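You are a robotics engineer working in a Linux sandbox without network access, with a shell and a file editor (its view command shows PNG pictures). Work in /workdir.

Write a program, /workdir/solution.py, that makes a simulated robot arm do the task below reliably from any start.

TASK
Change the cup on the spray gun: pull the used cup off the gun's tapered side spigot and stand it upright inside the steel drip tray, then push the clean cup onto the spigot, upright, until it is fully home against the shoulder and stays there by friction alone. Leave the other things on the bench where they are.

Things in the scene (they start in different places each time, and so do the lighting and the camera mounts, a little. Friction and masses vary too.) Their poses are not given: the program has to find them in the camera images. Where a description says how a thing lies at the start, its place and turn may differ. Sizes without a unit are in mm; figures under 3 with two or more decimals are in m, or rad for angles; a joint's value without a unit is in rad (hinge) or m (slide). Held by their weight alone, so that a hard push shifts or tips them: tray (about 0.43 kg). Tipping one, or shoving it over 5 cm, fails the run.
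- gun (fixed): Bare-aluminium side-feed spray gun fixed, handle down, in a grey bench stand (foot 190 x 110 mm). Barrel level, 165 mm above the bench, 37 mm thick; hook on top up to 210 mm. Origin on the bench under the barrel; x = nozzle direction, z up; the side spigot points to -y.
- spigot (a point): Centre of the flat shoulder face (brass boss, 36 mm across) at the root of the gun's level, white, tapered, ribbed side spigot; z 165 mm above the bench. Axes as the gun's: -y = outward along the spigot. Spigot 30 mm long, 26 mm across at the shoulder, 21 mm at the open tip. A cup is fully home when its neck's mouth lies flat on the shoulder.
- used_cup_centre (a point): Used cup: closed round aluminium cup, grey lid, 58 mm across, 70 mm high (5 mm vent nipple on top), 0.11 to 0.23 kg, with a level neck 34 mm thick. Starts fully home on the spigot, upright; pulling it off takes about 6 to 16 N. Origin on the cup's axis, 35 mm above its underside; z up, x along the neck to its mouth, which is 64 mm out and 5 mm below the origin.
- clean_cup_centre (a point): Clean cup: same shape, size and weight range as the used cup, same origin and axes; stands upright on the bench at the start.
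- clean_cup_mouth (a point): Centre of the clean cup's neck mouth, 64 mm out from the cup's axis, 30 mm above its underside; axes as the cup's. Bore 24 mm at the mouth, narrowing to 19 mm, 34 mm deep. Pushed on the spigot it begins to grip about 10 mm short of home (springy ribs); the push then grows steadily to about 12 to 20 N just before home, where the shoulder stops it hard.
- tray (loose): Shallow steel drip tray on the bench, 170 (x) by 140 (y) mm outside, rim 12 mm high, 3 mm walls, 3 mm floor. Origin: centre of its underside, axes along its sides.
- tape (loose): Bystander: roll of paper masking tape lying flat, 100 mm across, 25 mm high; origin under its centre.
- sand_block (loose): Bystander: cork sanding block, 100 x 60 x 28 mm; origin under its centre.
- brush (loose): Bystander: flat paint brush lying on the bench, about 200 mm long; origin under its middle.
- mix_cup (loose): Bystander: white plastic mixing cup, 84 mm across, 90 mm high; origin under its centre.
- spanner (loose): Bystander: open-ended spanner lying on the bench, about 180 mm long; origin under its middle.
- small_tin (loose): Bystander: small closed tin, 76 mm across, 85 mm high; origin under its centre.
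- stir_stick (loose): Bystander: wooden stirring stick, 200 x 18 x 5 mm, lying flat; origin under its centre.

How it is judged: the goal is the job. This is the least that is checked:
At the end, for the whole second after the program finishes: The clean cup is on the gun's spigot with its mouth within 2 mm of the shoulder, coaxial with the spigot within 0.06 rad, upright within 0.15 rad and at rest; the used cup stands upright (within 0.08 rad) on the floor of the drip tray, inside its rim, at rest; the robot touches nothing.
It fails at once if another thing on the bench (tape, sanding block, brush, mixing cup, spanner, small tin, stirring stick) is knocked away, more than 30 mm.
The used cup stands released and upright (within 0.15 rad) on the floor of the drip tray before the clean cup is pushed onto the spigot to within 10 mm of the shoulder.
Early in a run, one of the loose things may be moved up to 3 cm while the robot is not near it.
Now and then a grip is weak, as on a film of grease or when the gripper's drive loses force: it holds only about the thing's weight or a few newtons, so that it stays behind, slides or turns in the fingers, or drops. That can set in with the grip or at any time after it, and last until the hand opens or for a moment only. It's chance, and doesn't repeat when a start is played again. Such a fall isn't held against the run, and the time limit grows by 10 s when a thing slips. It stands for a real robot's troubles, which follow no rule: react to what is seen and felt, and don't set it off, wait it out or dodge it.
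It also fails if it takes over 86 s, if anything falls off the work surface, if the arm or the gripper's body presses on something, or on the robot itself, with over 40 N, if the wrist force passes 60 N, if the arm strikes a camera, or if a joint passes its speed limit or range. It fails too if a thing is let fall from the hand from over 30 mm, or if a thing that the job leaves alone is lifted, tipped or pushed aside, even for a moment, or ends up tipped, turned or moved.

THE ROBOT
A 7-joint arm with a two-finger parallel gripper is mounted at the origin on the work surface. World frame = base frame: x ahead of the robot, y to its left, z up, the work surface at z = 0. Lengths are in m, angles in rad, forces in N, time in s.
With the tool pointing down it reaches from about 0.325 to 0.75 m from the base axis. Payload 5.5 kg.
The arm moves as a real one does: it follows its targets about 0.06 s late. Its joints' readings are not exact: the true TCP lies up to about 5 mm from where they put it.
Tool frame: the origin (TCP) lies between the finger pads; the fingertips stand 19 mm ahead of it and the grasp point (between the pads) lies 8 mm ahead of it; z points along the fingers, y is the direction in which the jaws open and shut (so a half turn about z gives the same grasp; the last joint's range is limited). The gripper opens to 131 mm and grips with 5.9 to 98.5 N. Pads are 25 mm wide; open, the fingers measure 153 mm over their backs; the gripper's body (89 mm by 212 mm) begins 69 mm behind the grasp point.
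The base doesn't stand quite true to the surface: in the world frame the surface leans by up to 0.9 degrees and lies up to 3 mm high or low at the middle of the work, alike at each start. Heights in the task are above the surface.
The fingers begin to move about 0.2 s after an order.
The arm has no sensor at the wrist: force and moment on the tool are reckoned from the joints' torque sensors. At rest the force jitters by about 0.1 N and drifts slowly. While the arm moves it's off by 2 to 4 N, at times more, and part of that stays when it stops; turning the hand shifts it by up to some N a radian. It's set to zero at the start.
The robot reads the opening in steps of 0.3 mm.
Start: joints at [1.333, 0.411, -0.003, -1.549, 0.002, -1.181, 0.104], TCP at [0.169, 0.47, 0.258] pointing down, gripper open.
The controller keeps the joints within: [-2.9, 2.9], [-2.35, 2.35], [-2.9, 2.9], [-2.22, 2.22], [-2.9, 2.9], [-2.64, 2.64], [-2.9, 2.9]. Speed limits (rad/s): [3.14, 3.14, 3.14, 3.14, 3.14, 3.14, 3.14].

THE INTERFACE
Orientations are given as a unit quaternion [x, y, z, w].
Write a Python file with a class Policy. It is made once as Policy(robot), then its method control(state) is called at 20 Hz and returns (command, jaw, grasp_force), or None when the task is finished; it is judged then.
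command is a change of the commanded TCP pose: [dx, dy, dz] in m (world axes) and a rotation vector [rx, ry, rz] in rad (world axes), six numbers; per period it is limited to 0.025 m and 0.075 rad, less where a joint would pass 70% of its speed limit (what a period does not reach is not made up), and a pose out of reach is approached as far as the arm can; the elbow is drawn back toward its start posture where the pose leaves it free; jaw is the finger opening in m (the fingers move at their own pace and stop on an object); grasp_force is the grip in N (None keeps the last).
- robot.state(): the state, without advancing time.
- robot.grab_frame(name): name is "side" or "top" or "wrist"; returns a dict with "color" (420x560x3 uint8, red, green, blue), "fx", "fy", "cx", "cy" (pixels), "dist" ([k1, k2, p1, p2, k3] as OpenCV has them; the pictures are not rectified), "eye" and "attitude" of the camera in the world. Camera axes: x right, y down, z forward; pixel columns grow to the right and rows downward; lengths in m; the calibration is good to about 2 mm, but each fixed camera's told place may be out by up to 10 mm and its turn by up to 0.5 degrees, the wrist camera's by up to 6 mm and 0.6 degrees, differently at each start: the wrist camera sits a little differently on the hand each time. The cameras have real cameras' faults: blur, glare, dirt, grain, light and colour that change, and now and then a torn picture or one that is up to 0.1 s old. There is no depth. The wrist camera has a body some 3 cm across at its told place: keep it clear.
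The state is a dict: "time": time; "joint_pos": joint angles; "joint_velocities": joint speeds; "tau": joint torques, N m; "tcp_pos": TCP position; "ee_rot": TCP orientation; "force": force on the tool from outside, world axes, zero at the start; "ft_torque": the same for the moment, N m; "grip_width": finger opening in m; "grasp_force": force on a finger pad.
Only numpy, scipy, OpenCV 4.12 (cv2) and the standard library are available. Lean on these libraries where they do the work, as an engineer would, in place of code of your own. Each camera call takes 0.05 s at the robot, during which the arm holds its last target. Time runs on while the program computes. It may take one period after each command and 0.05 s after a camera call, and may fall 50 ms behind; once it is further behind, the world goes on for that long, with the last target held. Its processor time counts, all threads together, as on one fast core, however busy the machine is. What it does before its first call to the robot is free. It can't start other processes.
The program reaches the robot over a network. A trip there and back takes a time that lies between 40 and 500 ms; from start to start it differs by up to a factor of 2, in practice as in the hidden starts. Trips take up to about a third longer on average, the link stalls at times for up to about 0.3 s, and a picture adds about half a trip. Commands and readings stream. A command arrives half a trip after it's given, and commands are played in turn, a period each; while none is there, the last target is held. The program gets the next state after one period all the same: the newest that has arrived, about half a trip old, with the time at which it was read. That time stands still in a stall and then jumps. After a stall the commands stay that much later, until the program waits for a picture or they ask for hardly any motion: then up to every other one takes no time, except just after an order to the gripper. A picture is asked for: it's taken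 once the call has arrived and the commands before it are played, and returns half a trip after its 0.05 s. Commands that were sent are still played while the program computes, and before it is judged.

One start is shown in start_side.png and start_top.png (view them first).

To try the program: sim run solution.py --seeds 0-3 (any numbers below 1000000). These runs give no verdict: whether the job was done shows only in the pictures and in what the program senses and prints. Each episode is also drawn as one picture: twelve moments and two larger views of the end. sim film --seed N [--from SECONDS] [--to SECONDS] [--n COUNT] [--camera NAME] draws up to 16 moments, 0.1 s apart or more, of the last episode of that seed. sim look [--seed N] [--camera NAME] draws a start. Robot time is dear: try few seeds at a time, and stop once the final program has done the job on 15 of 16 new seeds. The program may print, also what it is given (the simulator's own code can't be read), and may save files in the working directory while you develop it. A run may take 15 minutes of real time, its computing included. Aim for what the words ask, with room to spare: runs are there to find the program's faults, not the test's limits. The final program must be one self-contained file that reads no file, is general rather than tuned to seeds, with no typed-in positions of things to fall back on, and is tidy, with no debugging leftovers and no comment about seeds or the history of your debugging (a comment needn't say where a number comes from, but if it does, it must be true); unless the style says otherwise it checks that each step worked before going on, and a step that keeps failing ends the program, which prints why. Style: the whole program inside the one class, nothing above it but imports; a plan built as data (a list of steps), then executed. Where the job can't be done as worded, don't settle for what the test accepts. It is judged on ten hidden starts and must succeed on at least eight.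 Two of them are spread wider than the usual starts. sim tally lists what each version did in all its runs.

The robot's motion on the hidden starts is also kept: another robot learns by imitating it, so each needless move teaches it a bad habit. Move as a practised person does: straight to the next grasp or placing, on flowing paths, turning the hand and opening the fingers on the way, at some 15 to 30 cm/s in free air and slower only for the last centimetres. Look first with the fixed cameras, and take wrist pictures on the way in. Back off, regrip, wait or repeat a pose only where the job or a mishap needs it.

View /workdir/start_side.png

View /workdir/start_top.png

```bash
cd /workdir; ls -la; sim --help; sim run --help; sim look --help; sim film --help; nproc; python3 -V; python3 -c "import matplotlib"
```

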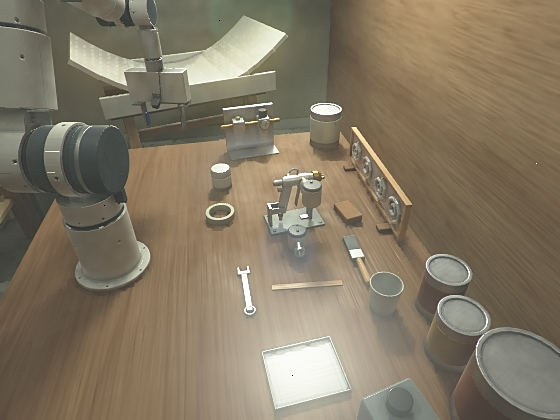

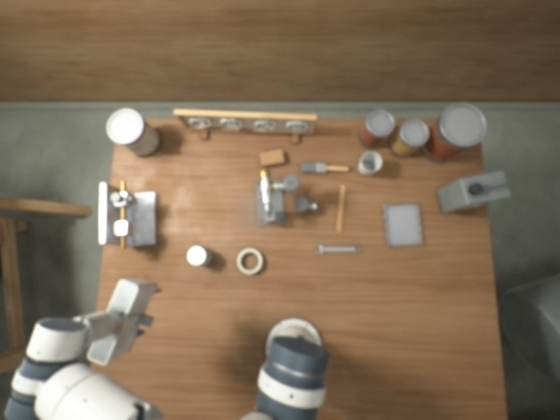

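```text
total 564
drwxr-xr-x  3 agent agent   4096 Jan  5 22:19 .
drwxr-xr-x 23 root  root    4096 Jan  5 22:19 ..
drwxr-xr-x  2 agent agent   4096 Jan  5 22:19 pics
-rw-r--r--  1 agent agent 302756 Jan  1  1970 start_side.png
-rw-r--r--  1 agent agent 260064 Jan  1  1970 start_top.png
usage: sim [-h] {run,look,film,tally} ...

positional arguments:
  {run,look,film,tally}

options:
  -h, --help            show this help message and exit
usage: sim run [-h] [--seeds SEEDS] [--film] program

positional arguments:
  program

options:
  -h, --help     show this help message and exit
  --seeds SEEDS
  --film
usage: sim look [-h] [--seed SEED] [--camera CAMERA]

options:
  -h, --help       show this help message and exit
  --seed SEED
  --camera CAMERA
usage: sim film [-h] [--seed SEED] [--from START] [--to STOP] [--n N]
                [--camera CAMERA]

options:
  -h, --help       show this help message and exit
  --seed SEED
  --from START
  --to STOP
  --n N
  --camera CAMERA
4
Python 3.13.15
Traceback (most recent call last):
  File "<string>", line 1, in <module>
    import matplotlib
ModuleNotFoundError: No module named 'matplotlib'
```

```bash
cd /workdir; for s in 1 2 3 4 5 6; do sim look --seed $s --camera side; sim look --seed $s --camera top; done; sim look --seed 1 --camera wrist; ls pics; sim tally; python3 -c "import cv2,scipy,numpy;print(cv2.__version__,scipy.__version__,numpy.__version__)"; pip list 2>/dev/null
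```

```text
picture: /workdir/pics/look_1.png
picture: /workdir/pics/look_2.png
picture: /workdir/pics/look_3.png
picture: /workdir/pics/look_4.png
picture: /workdir/pics/look_5.png
picture: /workdir/pics/look_6.png
picture: /workdir/pics/look_7.png
picture: /workdir/pics/look_8.png
picture: /workdir/pics/look_9.png
picture: /workdir/pics/look_10.png
picture: /workdir/pics/look_11.png
picture: /workdir/pics/look_12.png
picture: /workdir/pics/look_13.png
look_1.png
look_10.png
look_11.png
look_12.png
look_13.png
look_2.png
look_3.png
look_4.png
look_5.png
look_6.png
look_7.png
look_8.png
look_9.png
no runs yet
4.12.0 1.16.1 2.3.5
```

```bash
cd /workdir; python3 -c "
import cv2,numpy as np
I=[cv2.imread(f'pics/look_{i}.png') for i in range(1,14)]
print([i.shape for i in I])
for n,k in (('s',0),('t',1)):
  J=I[k:12:2]
  cv2.imwrite(f'/tmp/{n}.png',np.vstack([np.hstack(J[:3]),np.hstack(J[3:])]))
"
```

View /tmp/s.png

View /tmp/t.png

View /workdir/pics/look_13.png

```text
[(420, 560, 3), (420, 560, 3), (420, 560, 3), (420, 560, 3), (420, 560, 3), (420, 560, 3), (420, 560, 3), (420, 560, 3), (420, 560, 3), (420, 560, 3), (420, 560, 3), (420, 560, 3), (420, 560, 3)]
```

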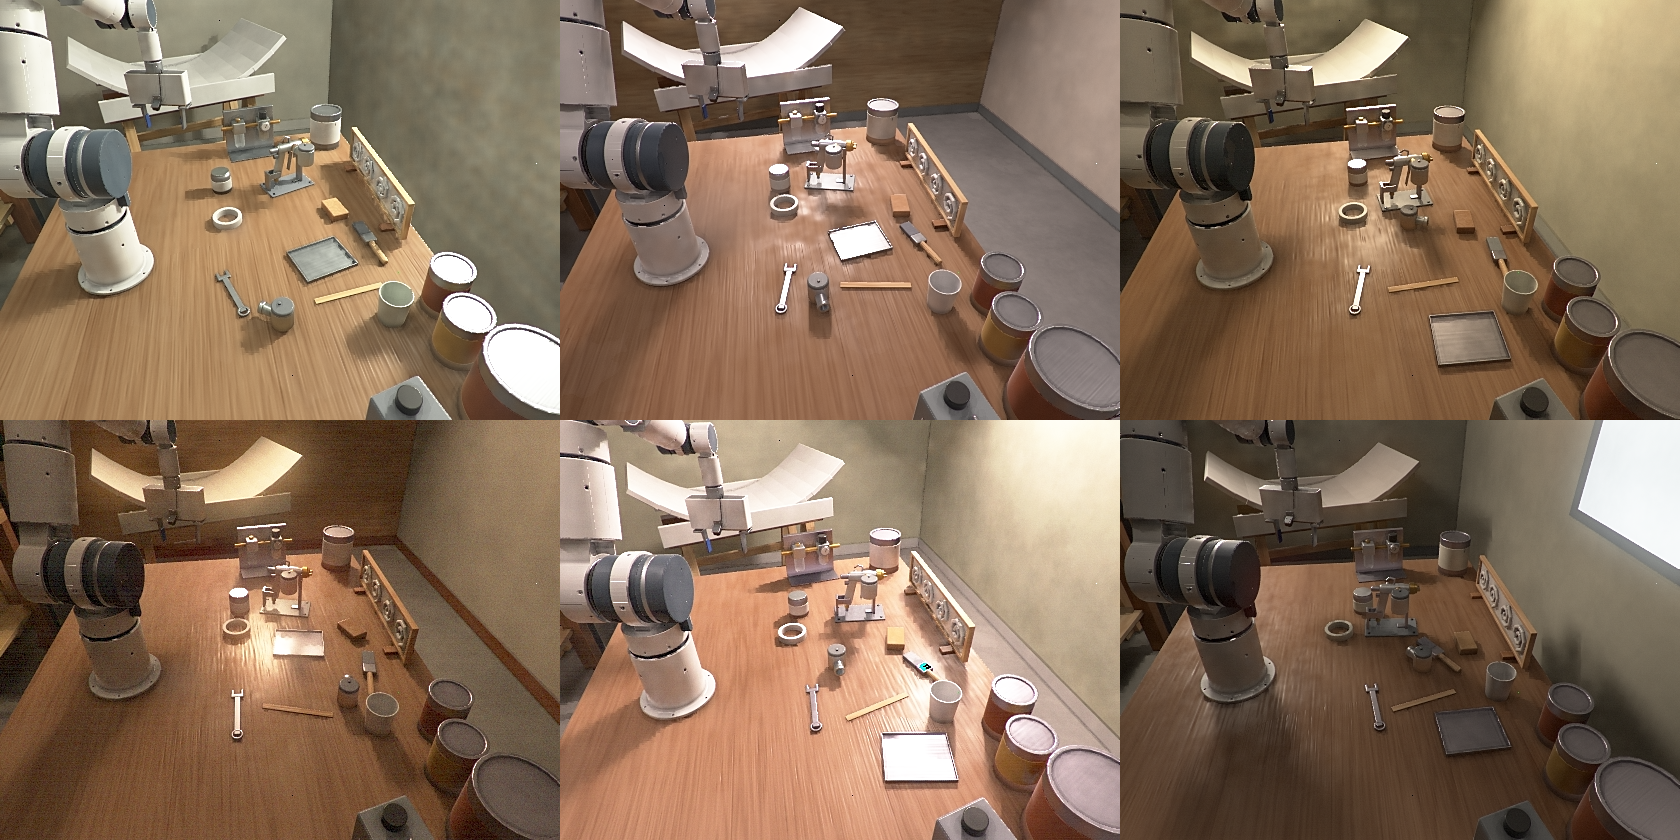

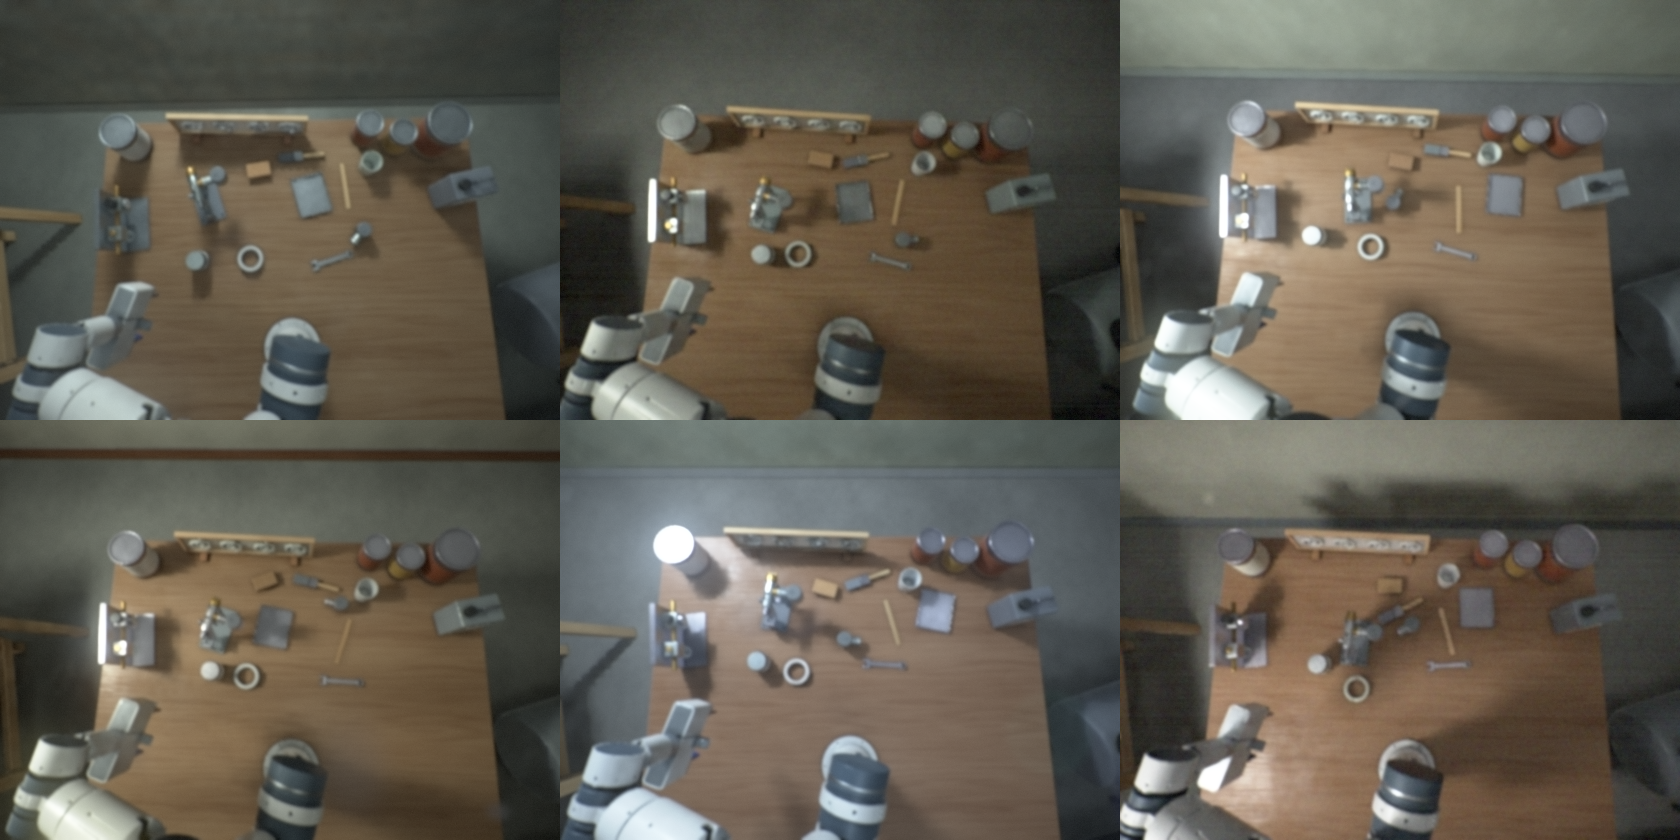

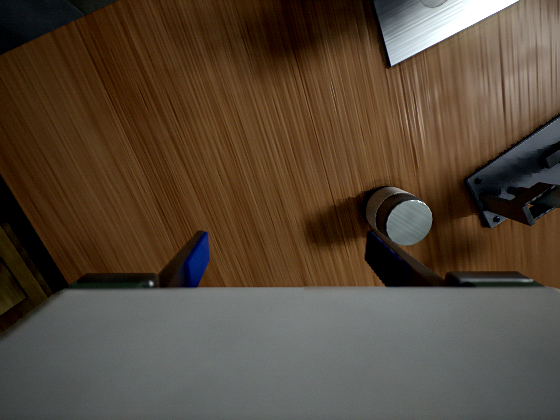

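```bash
cd /workdir; mkdir -p data dev; cat > dev/probe0.py <<'E'
import numpy as np, pickle, time, os
from scipy.spatial.transform import Rotation as R
class Policy:
    def __init__(s, robot):
        s.r=robot
    def control(s, st):
        out={'state':st}
        for n in ('side','top','wrist'):
            out[n]=s.r.grab_frame(n)
            print(n,s.r.state()['time'],{k:np.round(v,4).tolist() for k,v in out[n].items() if k!='color'})
        print(st)
        Rt=R.from_quat(st['ee_rot']); w=out['wrist']
        print(Rt.as_matrix().round(3), Rt.inv().apply(np.array(w['eye'])-st['tcp_pos']), (Rt.inv()*R.from_quat(w['attitude'])).as_matrix().round(3))
        pickle.dump(out,open('data/p0_%d.pkl'%time.time_ns(),'wb'))
        print(os.getcwd())
        return None
E
sim run dev/probe0.py --seeds 1-2; ls data
```

```text
seed 1: ran (1.92 s)
  peaks (forces smoothed over 0.04 s; joint_speed as a share of its limit): {'wrist_N': 0.12, 'joint_speed': 0.0}
  printed:
    side 0.1583 {'fx': 378.0992, 'fy': 377.6208, 'cx': 283.5717, 'cy': 209.7508, 'dist': [-0.0562, 0.0644, 0.0006, 0.0008, -0.0208], 'eye': [0.3462, -0.8978, 0.7917], 'attitude': [0.8864, -0.0929, 0.0384, -0.4519]}
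    top 0.3333 {'fx': 304.5933, 'fy': 304.5933, 'cx': 287.2467, 'cy': 210.5267, 'dist': [0.0, 0.0, 0.0, 0.0, 0.0], 'eye': [0.3029, 0.017, 1.2647], 'attitude': [-0.697, 0.7113, -0.0621, 0.0664]}
    wrist 0.5333 {'fx': 235.48, 'fy': 251.895, 'cx': 266.97, 'cy': 203.69, 'dist': [0.0, 0.0, 0.0, 0.0, 0.0], 'eye': [0.1754, 0.5515, 0.4188], 'attitude': [0.9755, -0.1704, -0.0241, 0.1367]}
    {'time': 0.0, 'joint_pos': array([ 1.33255125,  0.41149233, -0.00216446, -1.55584902,  0.00273254,
           -1.18105013,  0.10388816]), 'joint_velocities': array([-0.00105868, -0.0008021 ,  0.00161235,  0.00085455,  0.00081064,
            0.0017623 ,  0.00073948]), 'tau': array([ 3.37892128e-01, -8.40996972e+01, -4.83075772e+00,  2.19328985e+01,
           -1.86755110e+00, -3.87963543e-02,  6.80707195e-03]), 'tcp_pos': array([0.16771401, 0.46751763, 0.2551217 ]), 'ee_rot': array([ 0.81802728,  0.57516879, -0.00310641,  0.0016091 ]), 'force': array([0., 0., 0.]), 'ft_torque': array([ 0.00342171, -0.00782872,  0.00231621]), 'grasp_force': 0.0, 'grip_width': 0.130977}
    [[ 0.338  0.941 -0.003]
     [ 0.941 -0.338 -0.006]
     [-0.007 -0.001 -1.   ]] [ 0.08048703 -0.02135997 -0.16422299] [[-0.001 -0.963 -0.268]
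     [ 1.    -0.001  0.   ]
     [-0.001 -0.268  0.963]]
    /workdir
seed 2: ran (1.87 s)
  peaks (forces smoothed over 0.04 s; joint_speed as a share of its limit): {'wrist_N': 0.12, 'joint_speed': 0.0}
  printed:
    side 0.2167 {'fx': 378.0992, 'fy': 377.6208, 'cx': 283.5717, 'cy': 209.7508, 'dist': [-0.0562, 0.0644, 0.0006, 0.0008, -0.0208], 'eye': [0.3434, -0.8914, 0.8142], 'attitude': [0.8918, -0.0826, 0.0529, -0.4416]}
    top 0.375 {'fx': 304.5933, 'fy': 304.5933, 'cx': 287.2467, 'cy': 210.5267, 'dist': [0.0, 0.0, 0.0, 0.0, 0.0], 'eye': [0.3177, 0.032, 1.2746], 'attitude': [0.7098, -0.6986, 0.0718, -0.0546]}
    wrist 0.5333 {'fx': 235.48, 'fy': 251.895, 'cx': 266.97, 'cy': 203.69, 'dist': [0.0, 0.0, 0.0, 0.0, 0.0], 'eye': [0.1754, 0.5515, 0.4188], 'attitude': [0.9755, -0.1705, -0.0241, 0.1367]}
    {'time': 0.0, 'joint_pos': array([ 1.33258447,  0.41149318, -0.00214859, -1.55582675,  0.00270568,
           -1.18103033,  0.10390461]), 'joint_velocities': array([ 0.00087662, -0.00027936,  0.00098293, -0.00123403,  0.0006489 ,
            0.0010938 ,  0.00033449]), 'tau': array([ 3.36802926e-01, -8.41062560e+01, -4.84143724e+00,  2.19243147e+01,
           -1.87195863e+00, -4.10557732e-02, -8.10040611e-04]), 'tcp_pos': array([0.16770481, 0.46754382, 0.25512908]), 'ee_rot': array([ 0.81801536,  0.57518587, -0.00308477,  0.00160261]), 'force': array([0., 0., 0.]), 'ft_torque': array([ 0.00086175,  0.00449579, -0.00244858]), 'grasp_force': 0.0, 'grip_width': 0.130977}
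    [[ 0.338  0.941 -0.003]
     [ 0.941 -0.338 -0.006]
     [-0.007 -0.001 -1.   ]] [ 0.080468   -0.02130516 -0.16422007] [[-0.001 -0.963 -0.268]
     [ 1.    -0.001  0.   ]
     [-0.001 -0.268  0.963]]
    /workdir
2 run
p0_1799187767587499320.pkl
p0_1799187767700807601.pkl
```

```bash
cd /workdir; rm data/*; cat > dev/probe0.py <<'E'
import numpy as np, pickle, time
class Policy:
    def __init__(s, robot):
        s.r=robot
    def control(s, st):
        out={'state':st}
        for n in ('side','top','wrist'):
            out[n]=s.r.grab_frame(n)
        f='data/p0_%d.pkl'%time.time_ns()
        pickle.dump(out,open(f,'wb')); print(f, s.r.state()['time'])
        return None
E
sim run dev/probe0.py --seeds 0-19 > /tmp/o.txt; python3 - <<'E'
import re,os
t=open('/tmp/o.txt').read()
for s,f,tt in re.findall(r'seed (\d+):.*?(data/p0_\d+.pkl) (\S+)',t,re.S):
    os.rename(f,f'data/fix_{s}.pkl'); print(s,tt,end='; ')
E
cat > dev/u.py <<'E'
import numpy as np, cv2, pickle
from scipy.spatial.transform import Rotation as R
def load(s): return pickle.load(open(f'/workdir/data/fix_{s}.pkl','rb'))
def proj(f,P):
    P=np.asarray(P,float); c=(P-f['eye'])@R.from_quat(f['attitude']).as_matrix()
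    x=c[...,0]/c[...,2]; y=c[...,1]/c[...,2]; k1,k2,p1,p2,k3=f['dist']; r=x*x+y*y
    g=1+r*(k1+r*(k2+r*k3))
    return np.stack([f['fx']*(x*g+2*p1*x*y+p2*(r+2*x*x))+f['cx'],f['fy']*(y*g+p1*(r+2*y*y)+2*p2*x*y)+f['cy']],-1)
def ortho(f,z,x0=.2,x1=.85,y0=-.6,y1=.5,res=.002):
    X,Y=np.meshgrid(np.arange(x1,x0,-res),np.arange(y1,y0,-res),indexing='ij')
    uv=proj(f,np.stack([X,Y,X*0+z],-1)).astype(np.float32)
    return cv2.remap(f['color'][...,::-1].copy(),uv[...,0],uv[...,1],cv2.INTER_CUBIC)
def tile(L,n):
    L=list(L)
    while len(L)%n: L.append(L[0]*0)
    return np.vstack([np.hstack(L[i:i+n]) for i in range(0,len(L),n)])
E
cd dev; python3 -c "
from u import *
cv2.imwrite('/tmp/t.png',tile([ortho(load(s)['top'],0,res=.0025) for s in range(20)],4))
cv2.imwrite('/tmp/s.png',tile([cv2.resize(load(s)['side']['color'][120:420,170:470,::-1],None,fx=1.3,fy=1.3,interpolation=cv2.INTER_CUBIC) for s in range(20)],5))
"
```

View /tmp/t.png

View /tmp/s.png

```text
0 0.5833; 1 0.5333; 2 0.5333; 3 0.5417; 4 0.5833; 5 0.6083; 6 0.4167; 7 0.45; 8 0.4083; 9 0.3833; 10 0.5083; 11 0.4917; 12 0.5; 13 0.4917; 14 0.3917; 15 0.475; 16 0.6083; 17 0.5333; 18 0.5917; 19 0.6833;
```

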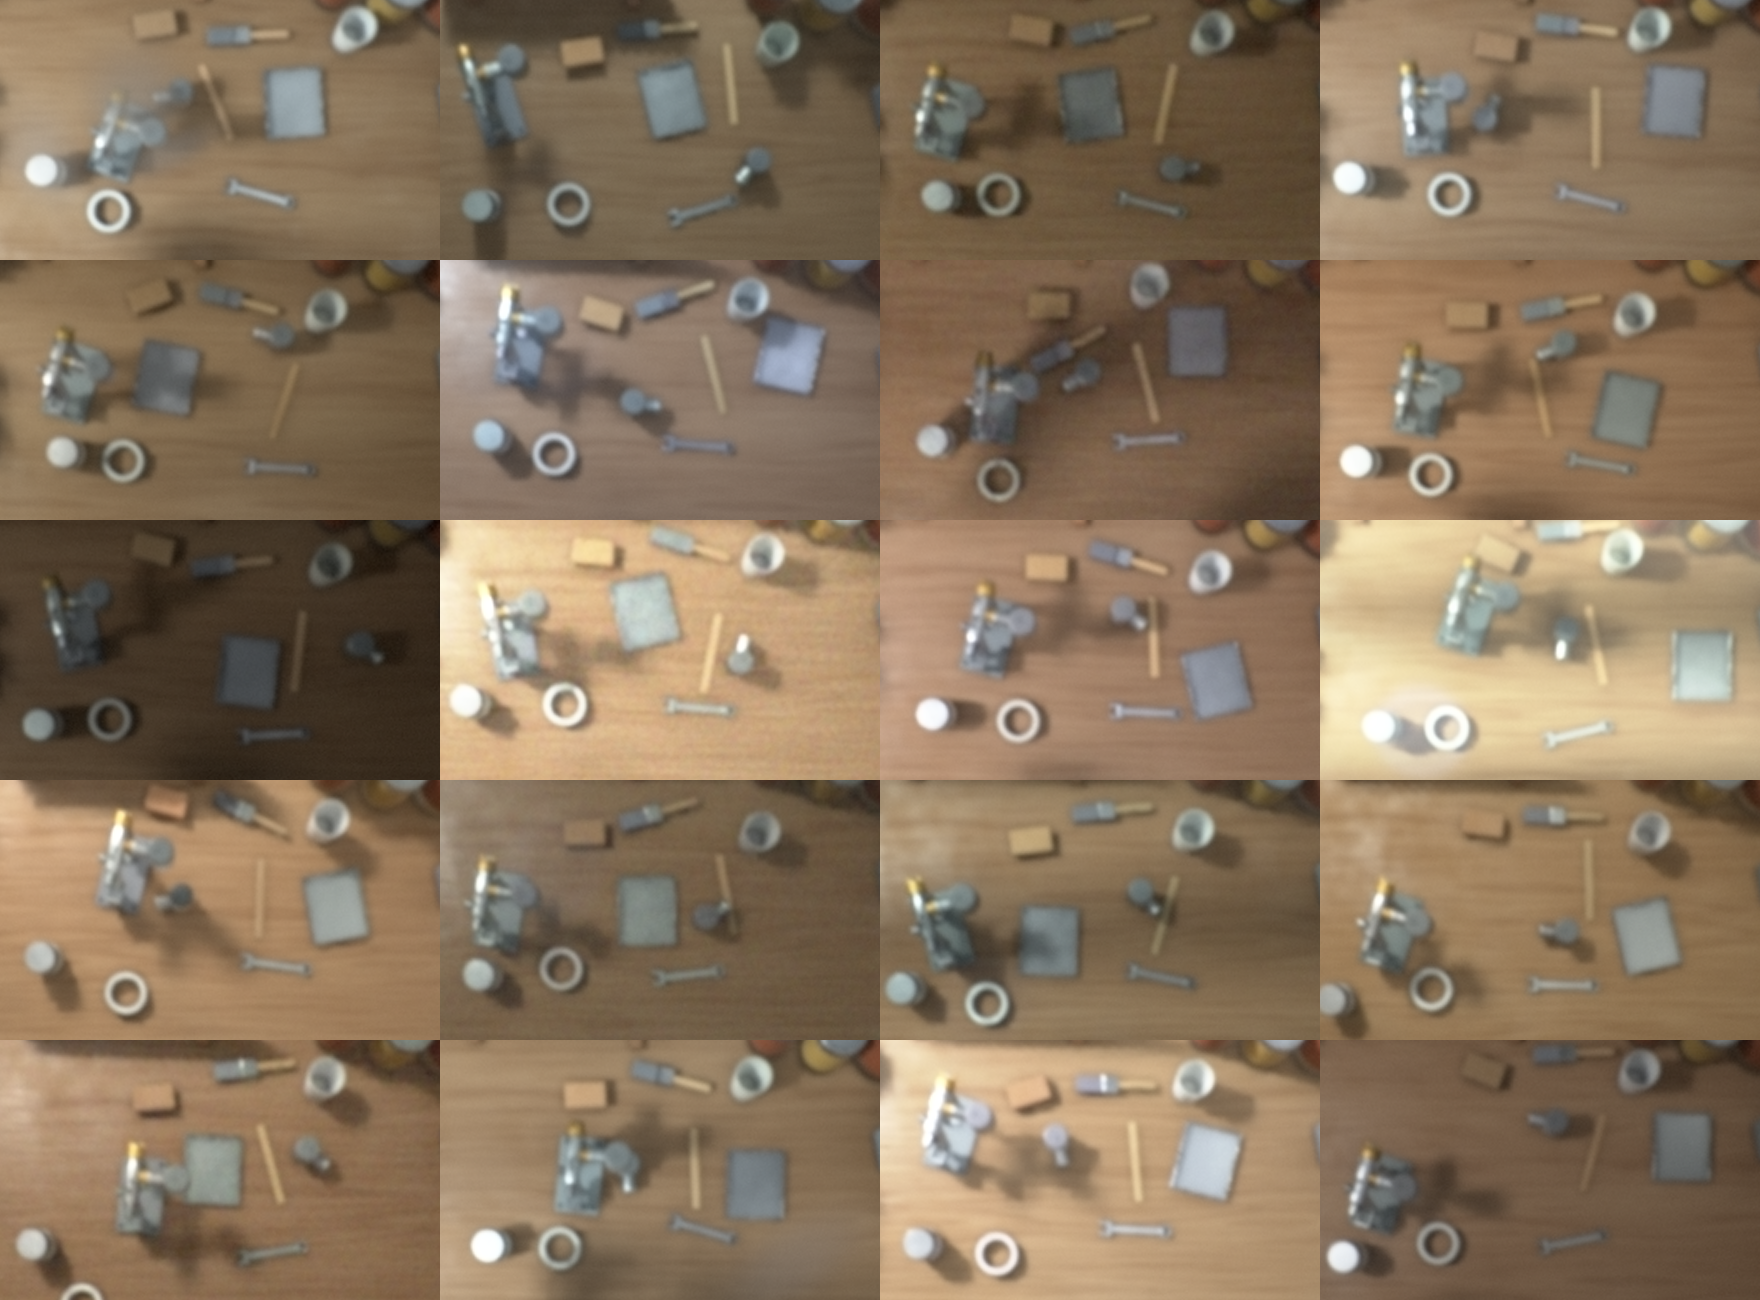

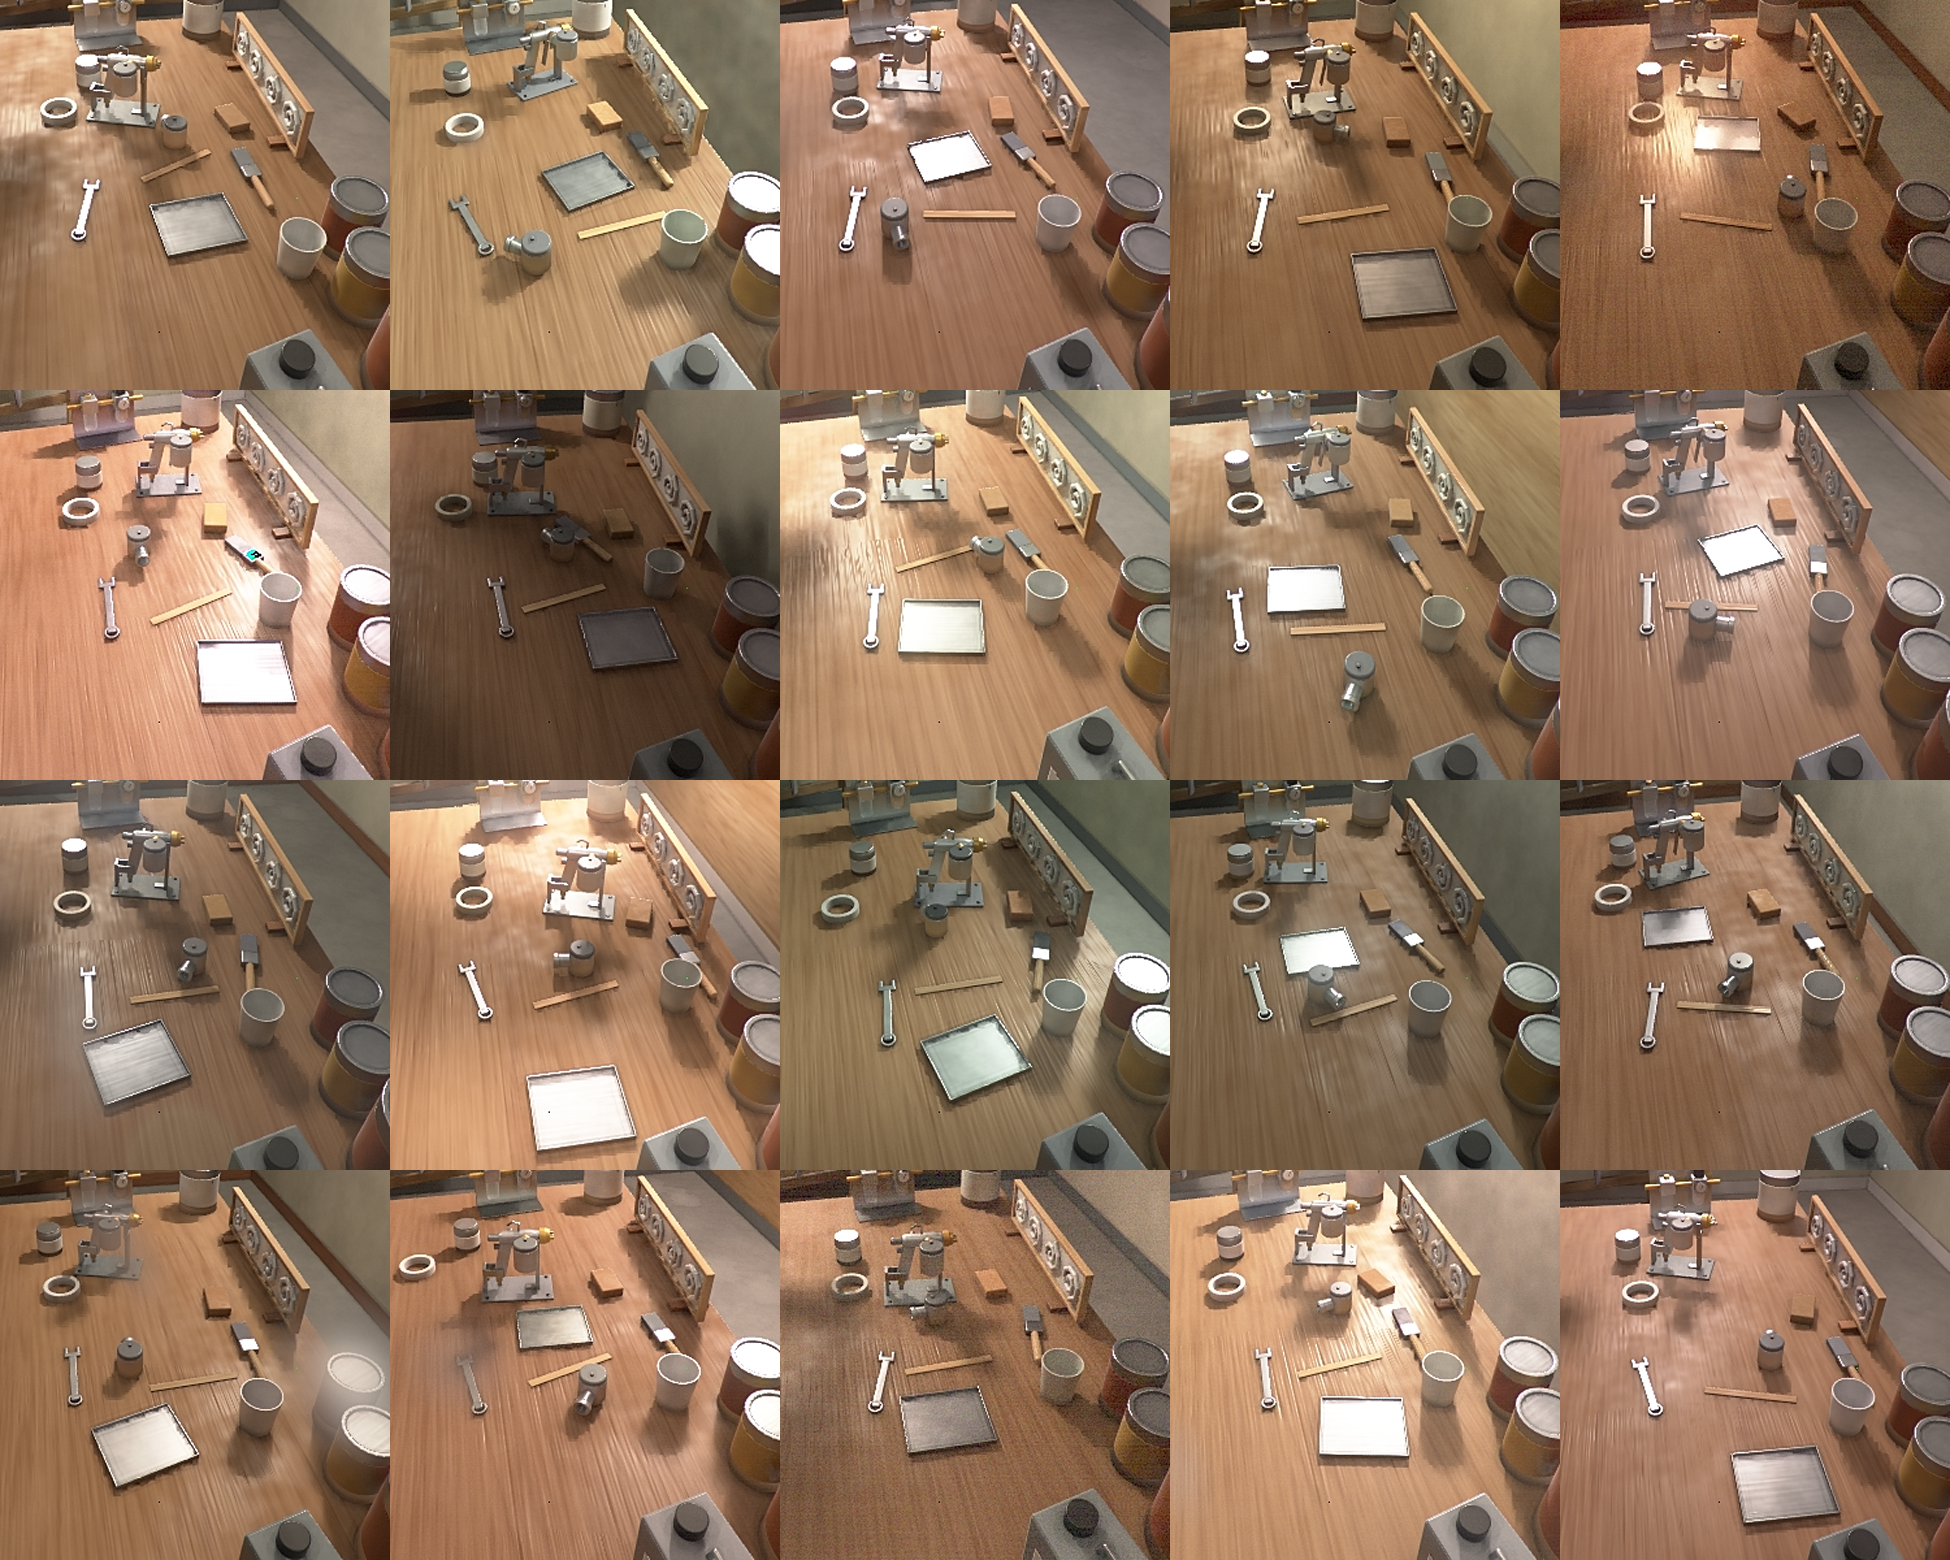

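```bash
cd /workdir; cat > dev/probe1.py <<'E'
import numpy as np, pickle, time
from scipy.spatial.transform import Rotation as R
def down(yaw,pitch=0): return R.from_euler('z',yaw)*R.from_euler('y',pitch)*R.from_euler('x',np.pi)
class Policy:
    def __init__(s, robot):
        s.r=robot; s.g=None; s.jaw=.131; s.F=[]; s.log=[]
    def move(s,p,r,v=.3):
        p=np.array(p); p0,r0=s.p,s.R; rv=(r*r0.inv()).as_rotvec()
        n=int(max(np.linalg.norm(p-p0)/v,np.linalg.norm(rv)/1.3,.2)*1.5*20)+1
        for i in range(1,n+1):
            t=i/n; u=t*t*(3-2*t); yield p0+(p-p0)*u,R.from_rotvec(rv*u)*r0
    def wait(s,n):
        for i in range(n): yield s.p,s.R
    def pic(s,side=False):
        yield from s.wait(5)
        f=s.r.grab_frame('wrist'); f['state']=s.r.state(); s.F.append(f)
        if side: f['side']=s.r.grab_frame('side')
        print(len(s.F)-1,f['state']['time'],(f['state']['tcp_pos']-s.p).round(4),f['state']['force'].round(1),f['state']['joint_pos'].round(2))
    def run(s):
        h=np.pi/2
        for p,r in [((.578,.143,.28),down(h)),((.578,.143,.24),down(h)),((.56,.21,.245),down(h)),((.56,.02,.17),down(h,-.7)),((.56,.06,.25),down(h)),((.578,.143,.245),down(0)),((.50,.22,.25),down(0)),((.55,-.38,.15),down(0))]:
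            yield from s.move(p,r); yield from s.pic(True)
        pickle.dump((s.F,s.log),open('data/survey.pkl','wb'))
    def control(s, st):
        s.st=st
        if s.g is None: s.p=st['tcp_pos'].copy(); s.R=R.from_quat(st['ee_rot']); s.g=s.run()
        try: p,r=next(s.g)
        except StopIteration: return None
        c=np.r_[p-s.p,(r*s.R.inv()).as_rotvec()]; s.p,s.R=p,r; s.log.append((p,st))
        return c,s.jaw,40
E
sim run dev/probe1.py --seeds 3; cd dev; python3 -c "
from u import *
F,L=pickle.load(open('../data/survey.pkl','rb'))
cv2.imwrite('/tmp/w.png',tile([cv2.resize(f['color'][:300,:,::-1],None,fx=1.7,fy=1.7,interpolation=cv2.INTER_CUBIC) for f in F],2))
cv2.imwrite('/tmp/s.png',tile([f['side']['color'][:,:,::-1] for f in F],3))
"
```

View /tmp/w.png

View /tmp/s.png

```text
seed 3: ran (17.61 s)
  peaks (forces smoothed over 0.04 s; joint_speed as a share of its limit): {'wrist_N': 10.71, 'joint_speed': 0.48}
  printed:
    0 3.0833 [0.0023 0.0036 0.002 ] [-1.4 -1.5 -3.1] [ 0.29  0.59  0.08 -1.17 -0.04 -1.38 -1.21]
    1 4.1083 [0.0021 0.003  0.0031] [-2.   0.2 -2. ] [ 0.29  0.61  0.07 -1.25 -0.04 -1.28 -1.21]
    2 5.1167 [0.0015 0.0017 0.0009] [-1.4  0.2 -2.3] [ 0.39  0.61  0.1  -1.24 -0.05 -1.29 -1.08]
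    3 6.8417 [0.0034 0.0032 0.0039] [-1.   0.3  0.2] [-0.47  0.73  0.3  -1.37  0.51 -1.28 -2.01]
    4 8.3583 [0.0012 0.0036 0.0031] [-0.5 -1.5 -2.8] [ 0.14  0.52  0.1  -1.37 -0.04 -1.25 -1.33]
    5 10.85 [0.0015 0.0028 0.0011] [-0.9 -2.3 -2.8] [ 0.38  0.66 -0.08 -1.19  0.04 -1.3   0.31]
    6 12.125 [0.002  0.0015 0.0022] [-0.3 -1.4 -3.8] [ 0.56  0.54 -0.07 -1.37  0.03 -1.23  0.49]
    7 16.0583 [0.0028 0.0027 0.0015] [ 1.8 -3.  -1.9] [-0.58  0.84  0.12 -1.09 -0.09 -1.21 -0.47]
seed 3 drawn, picture: /workdir/pics/film_23_3.png
1 run
```

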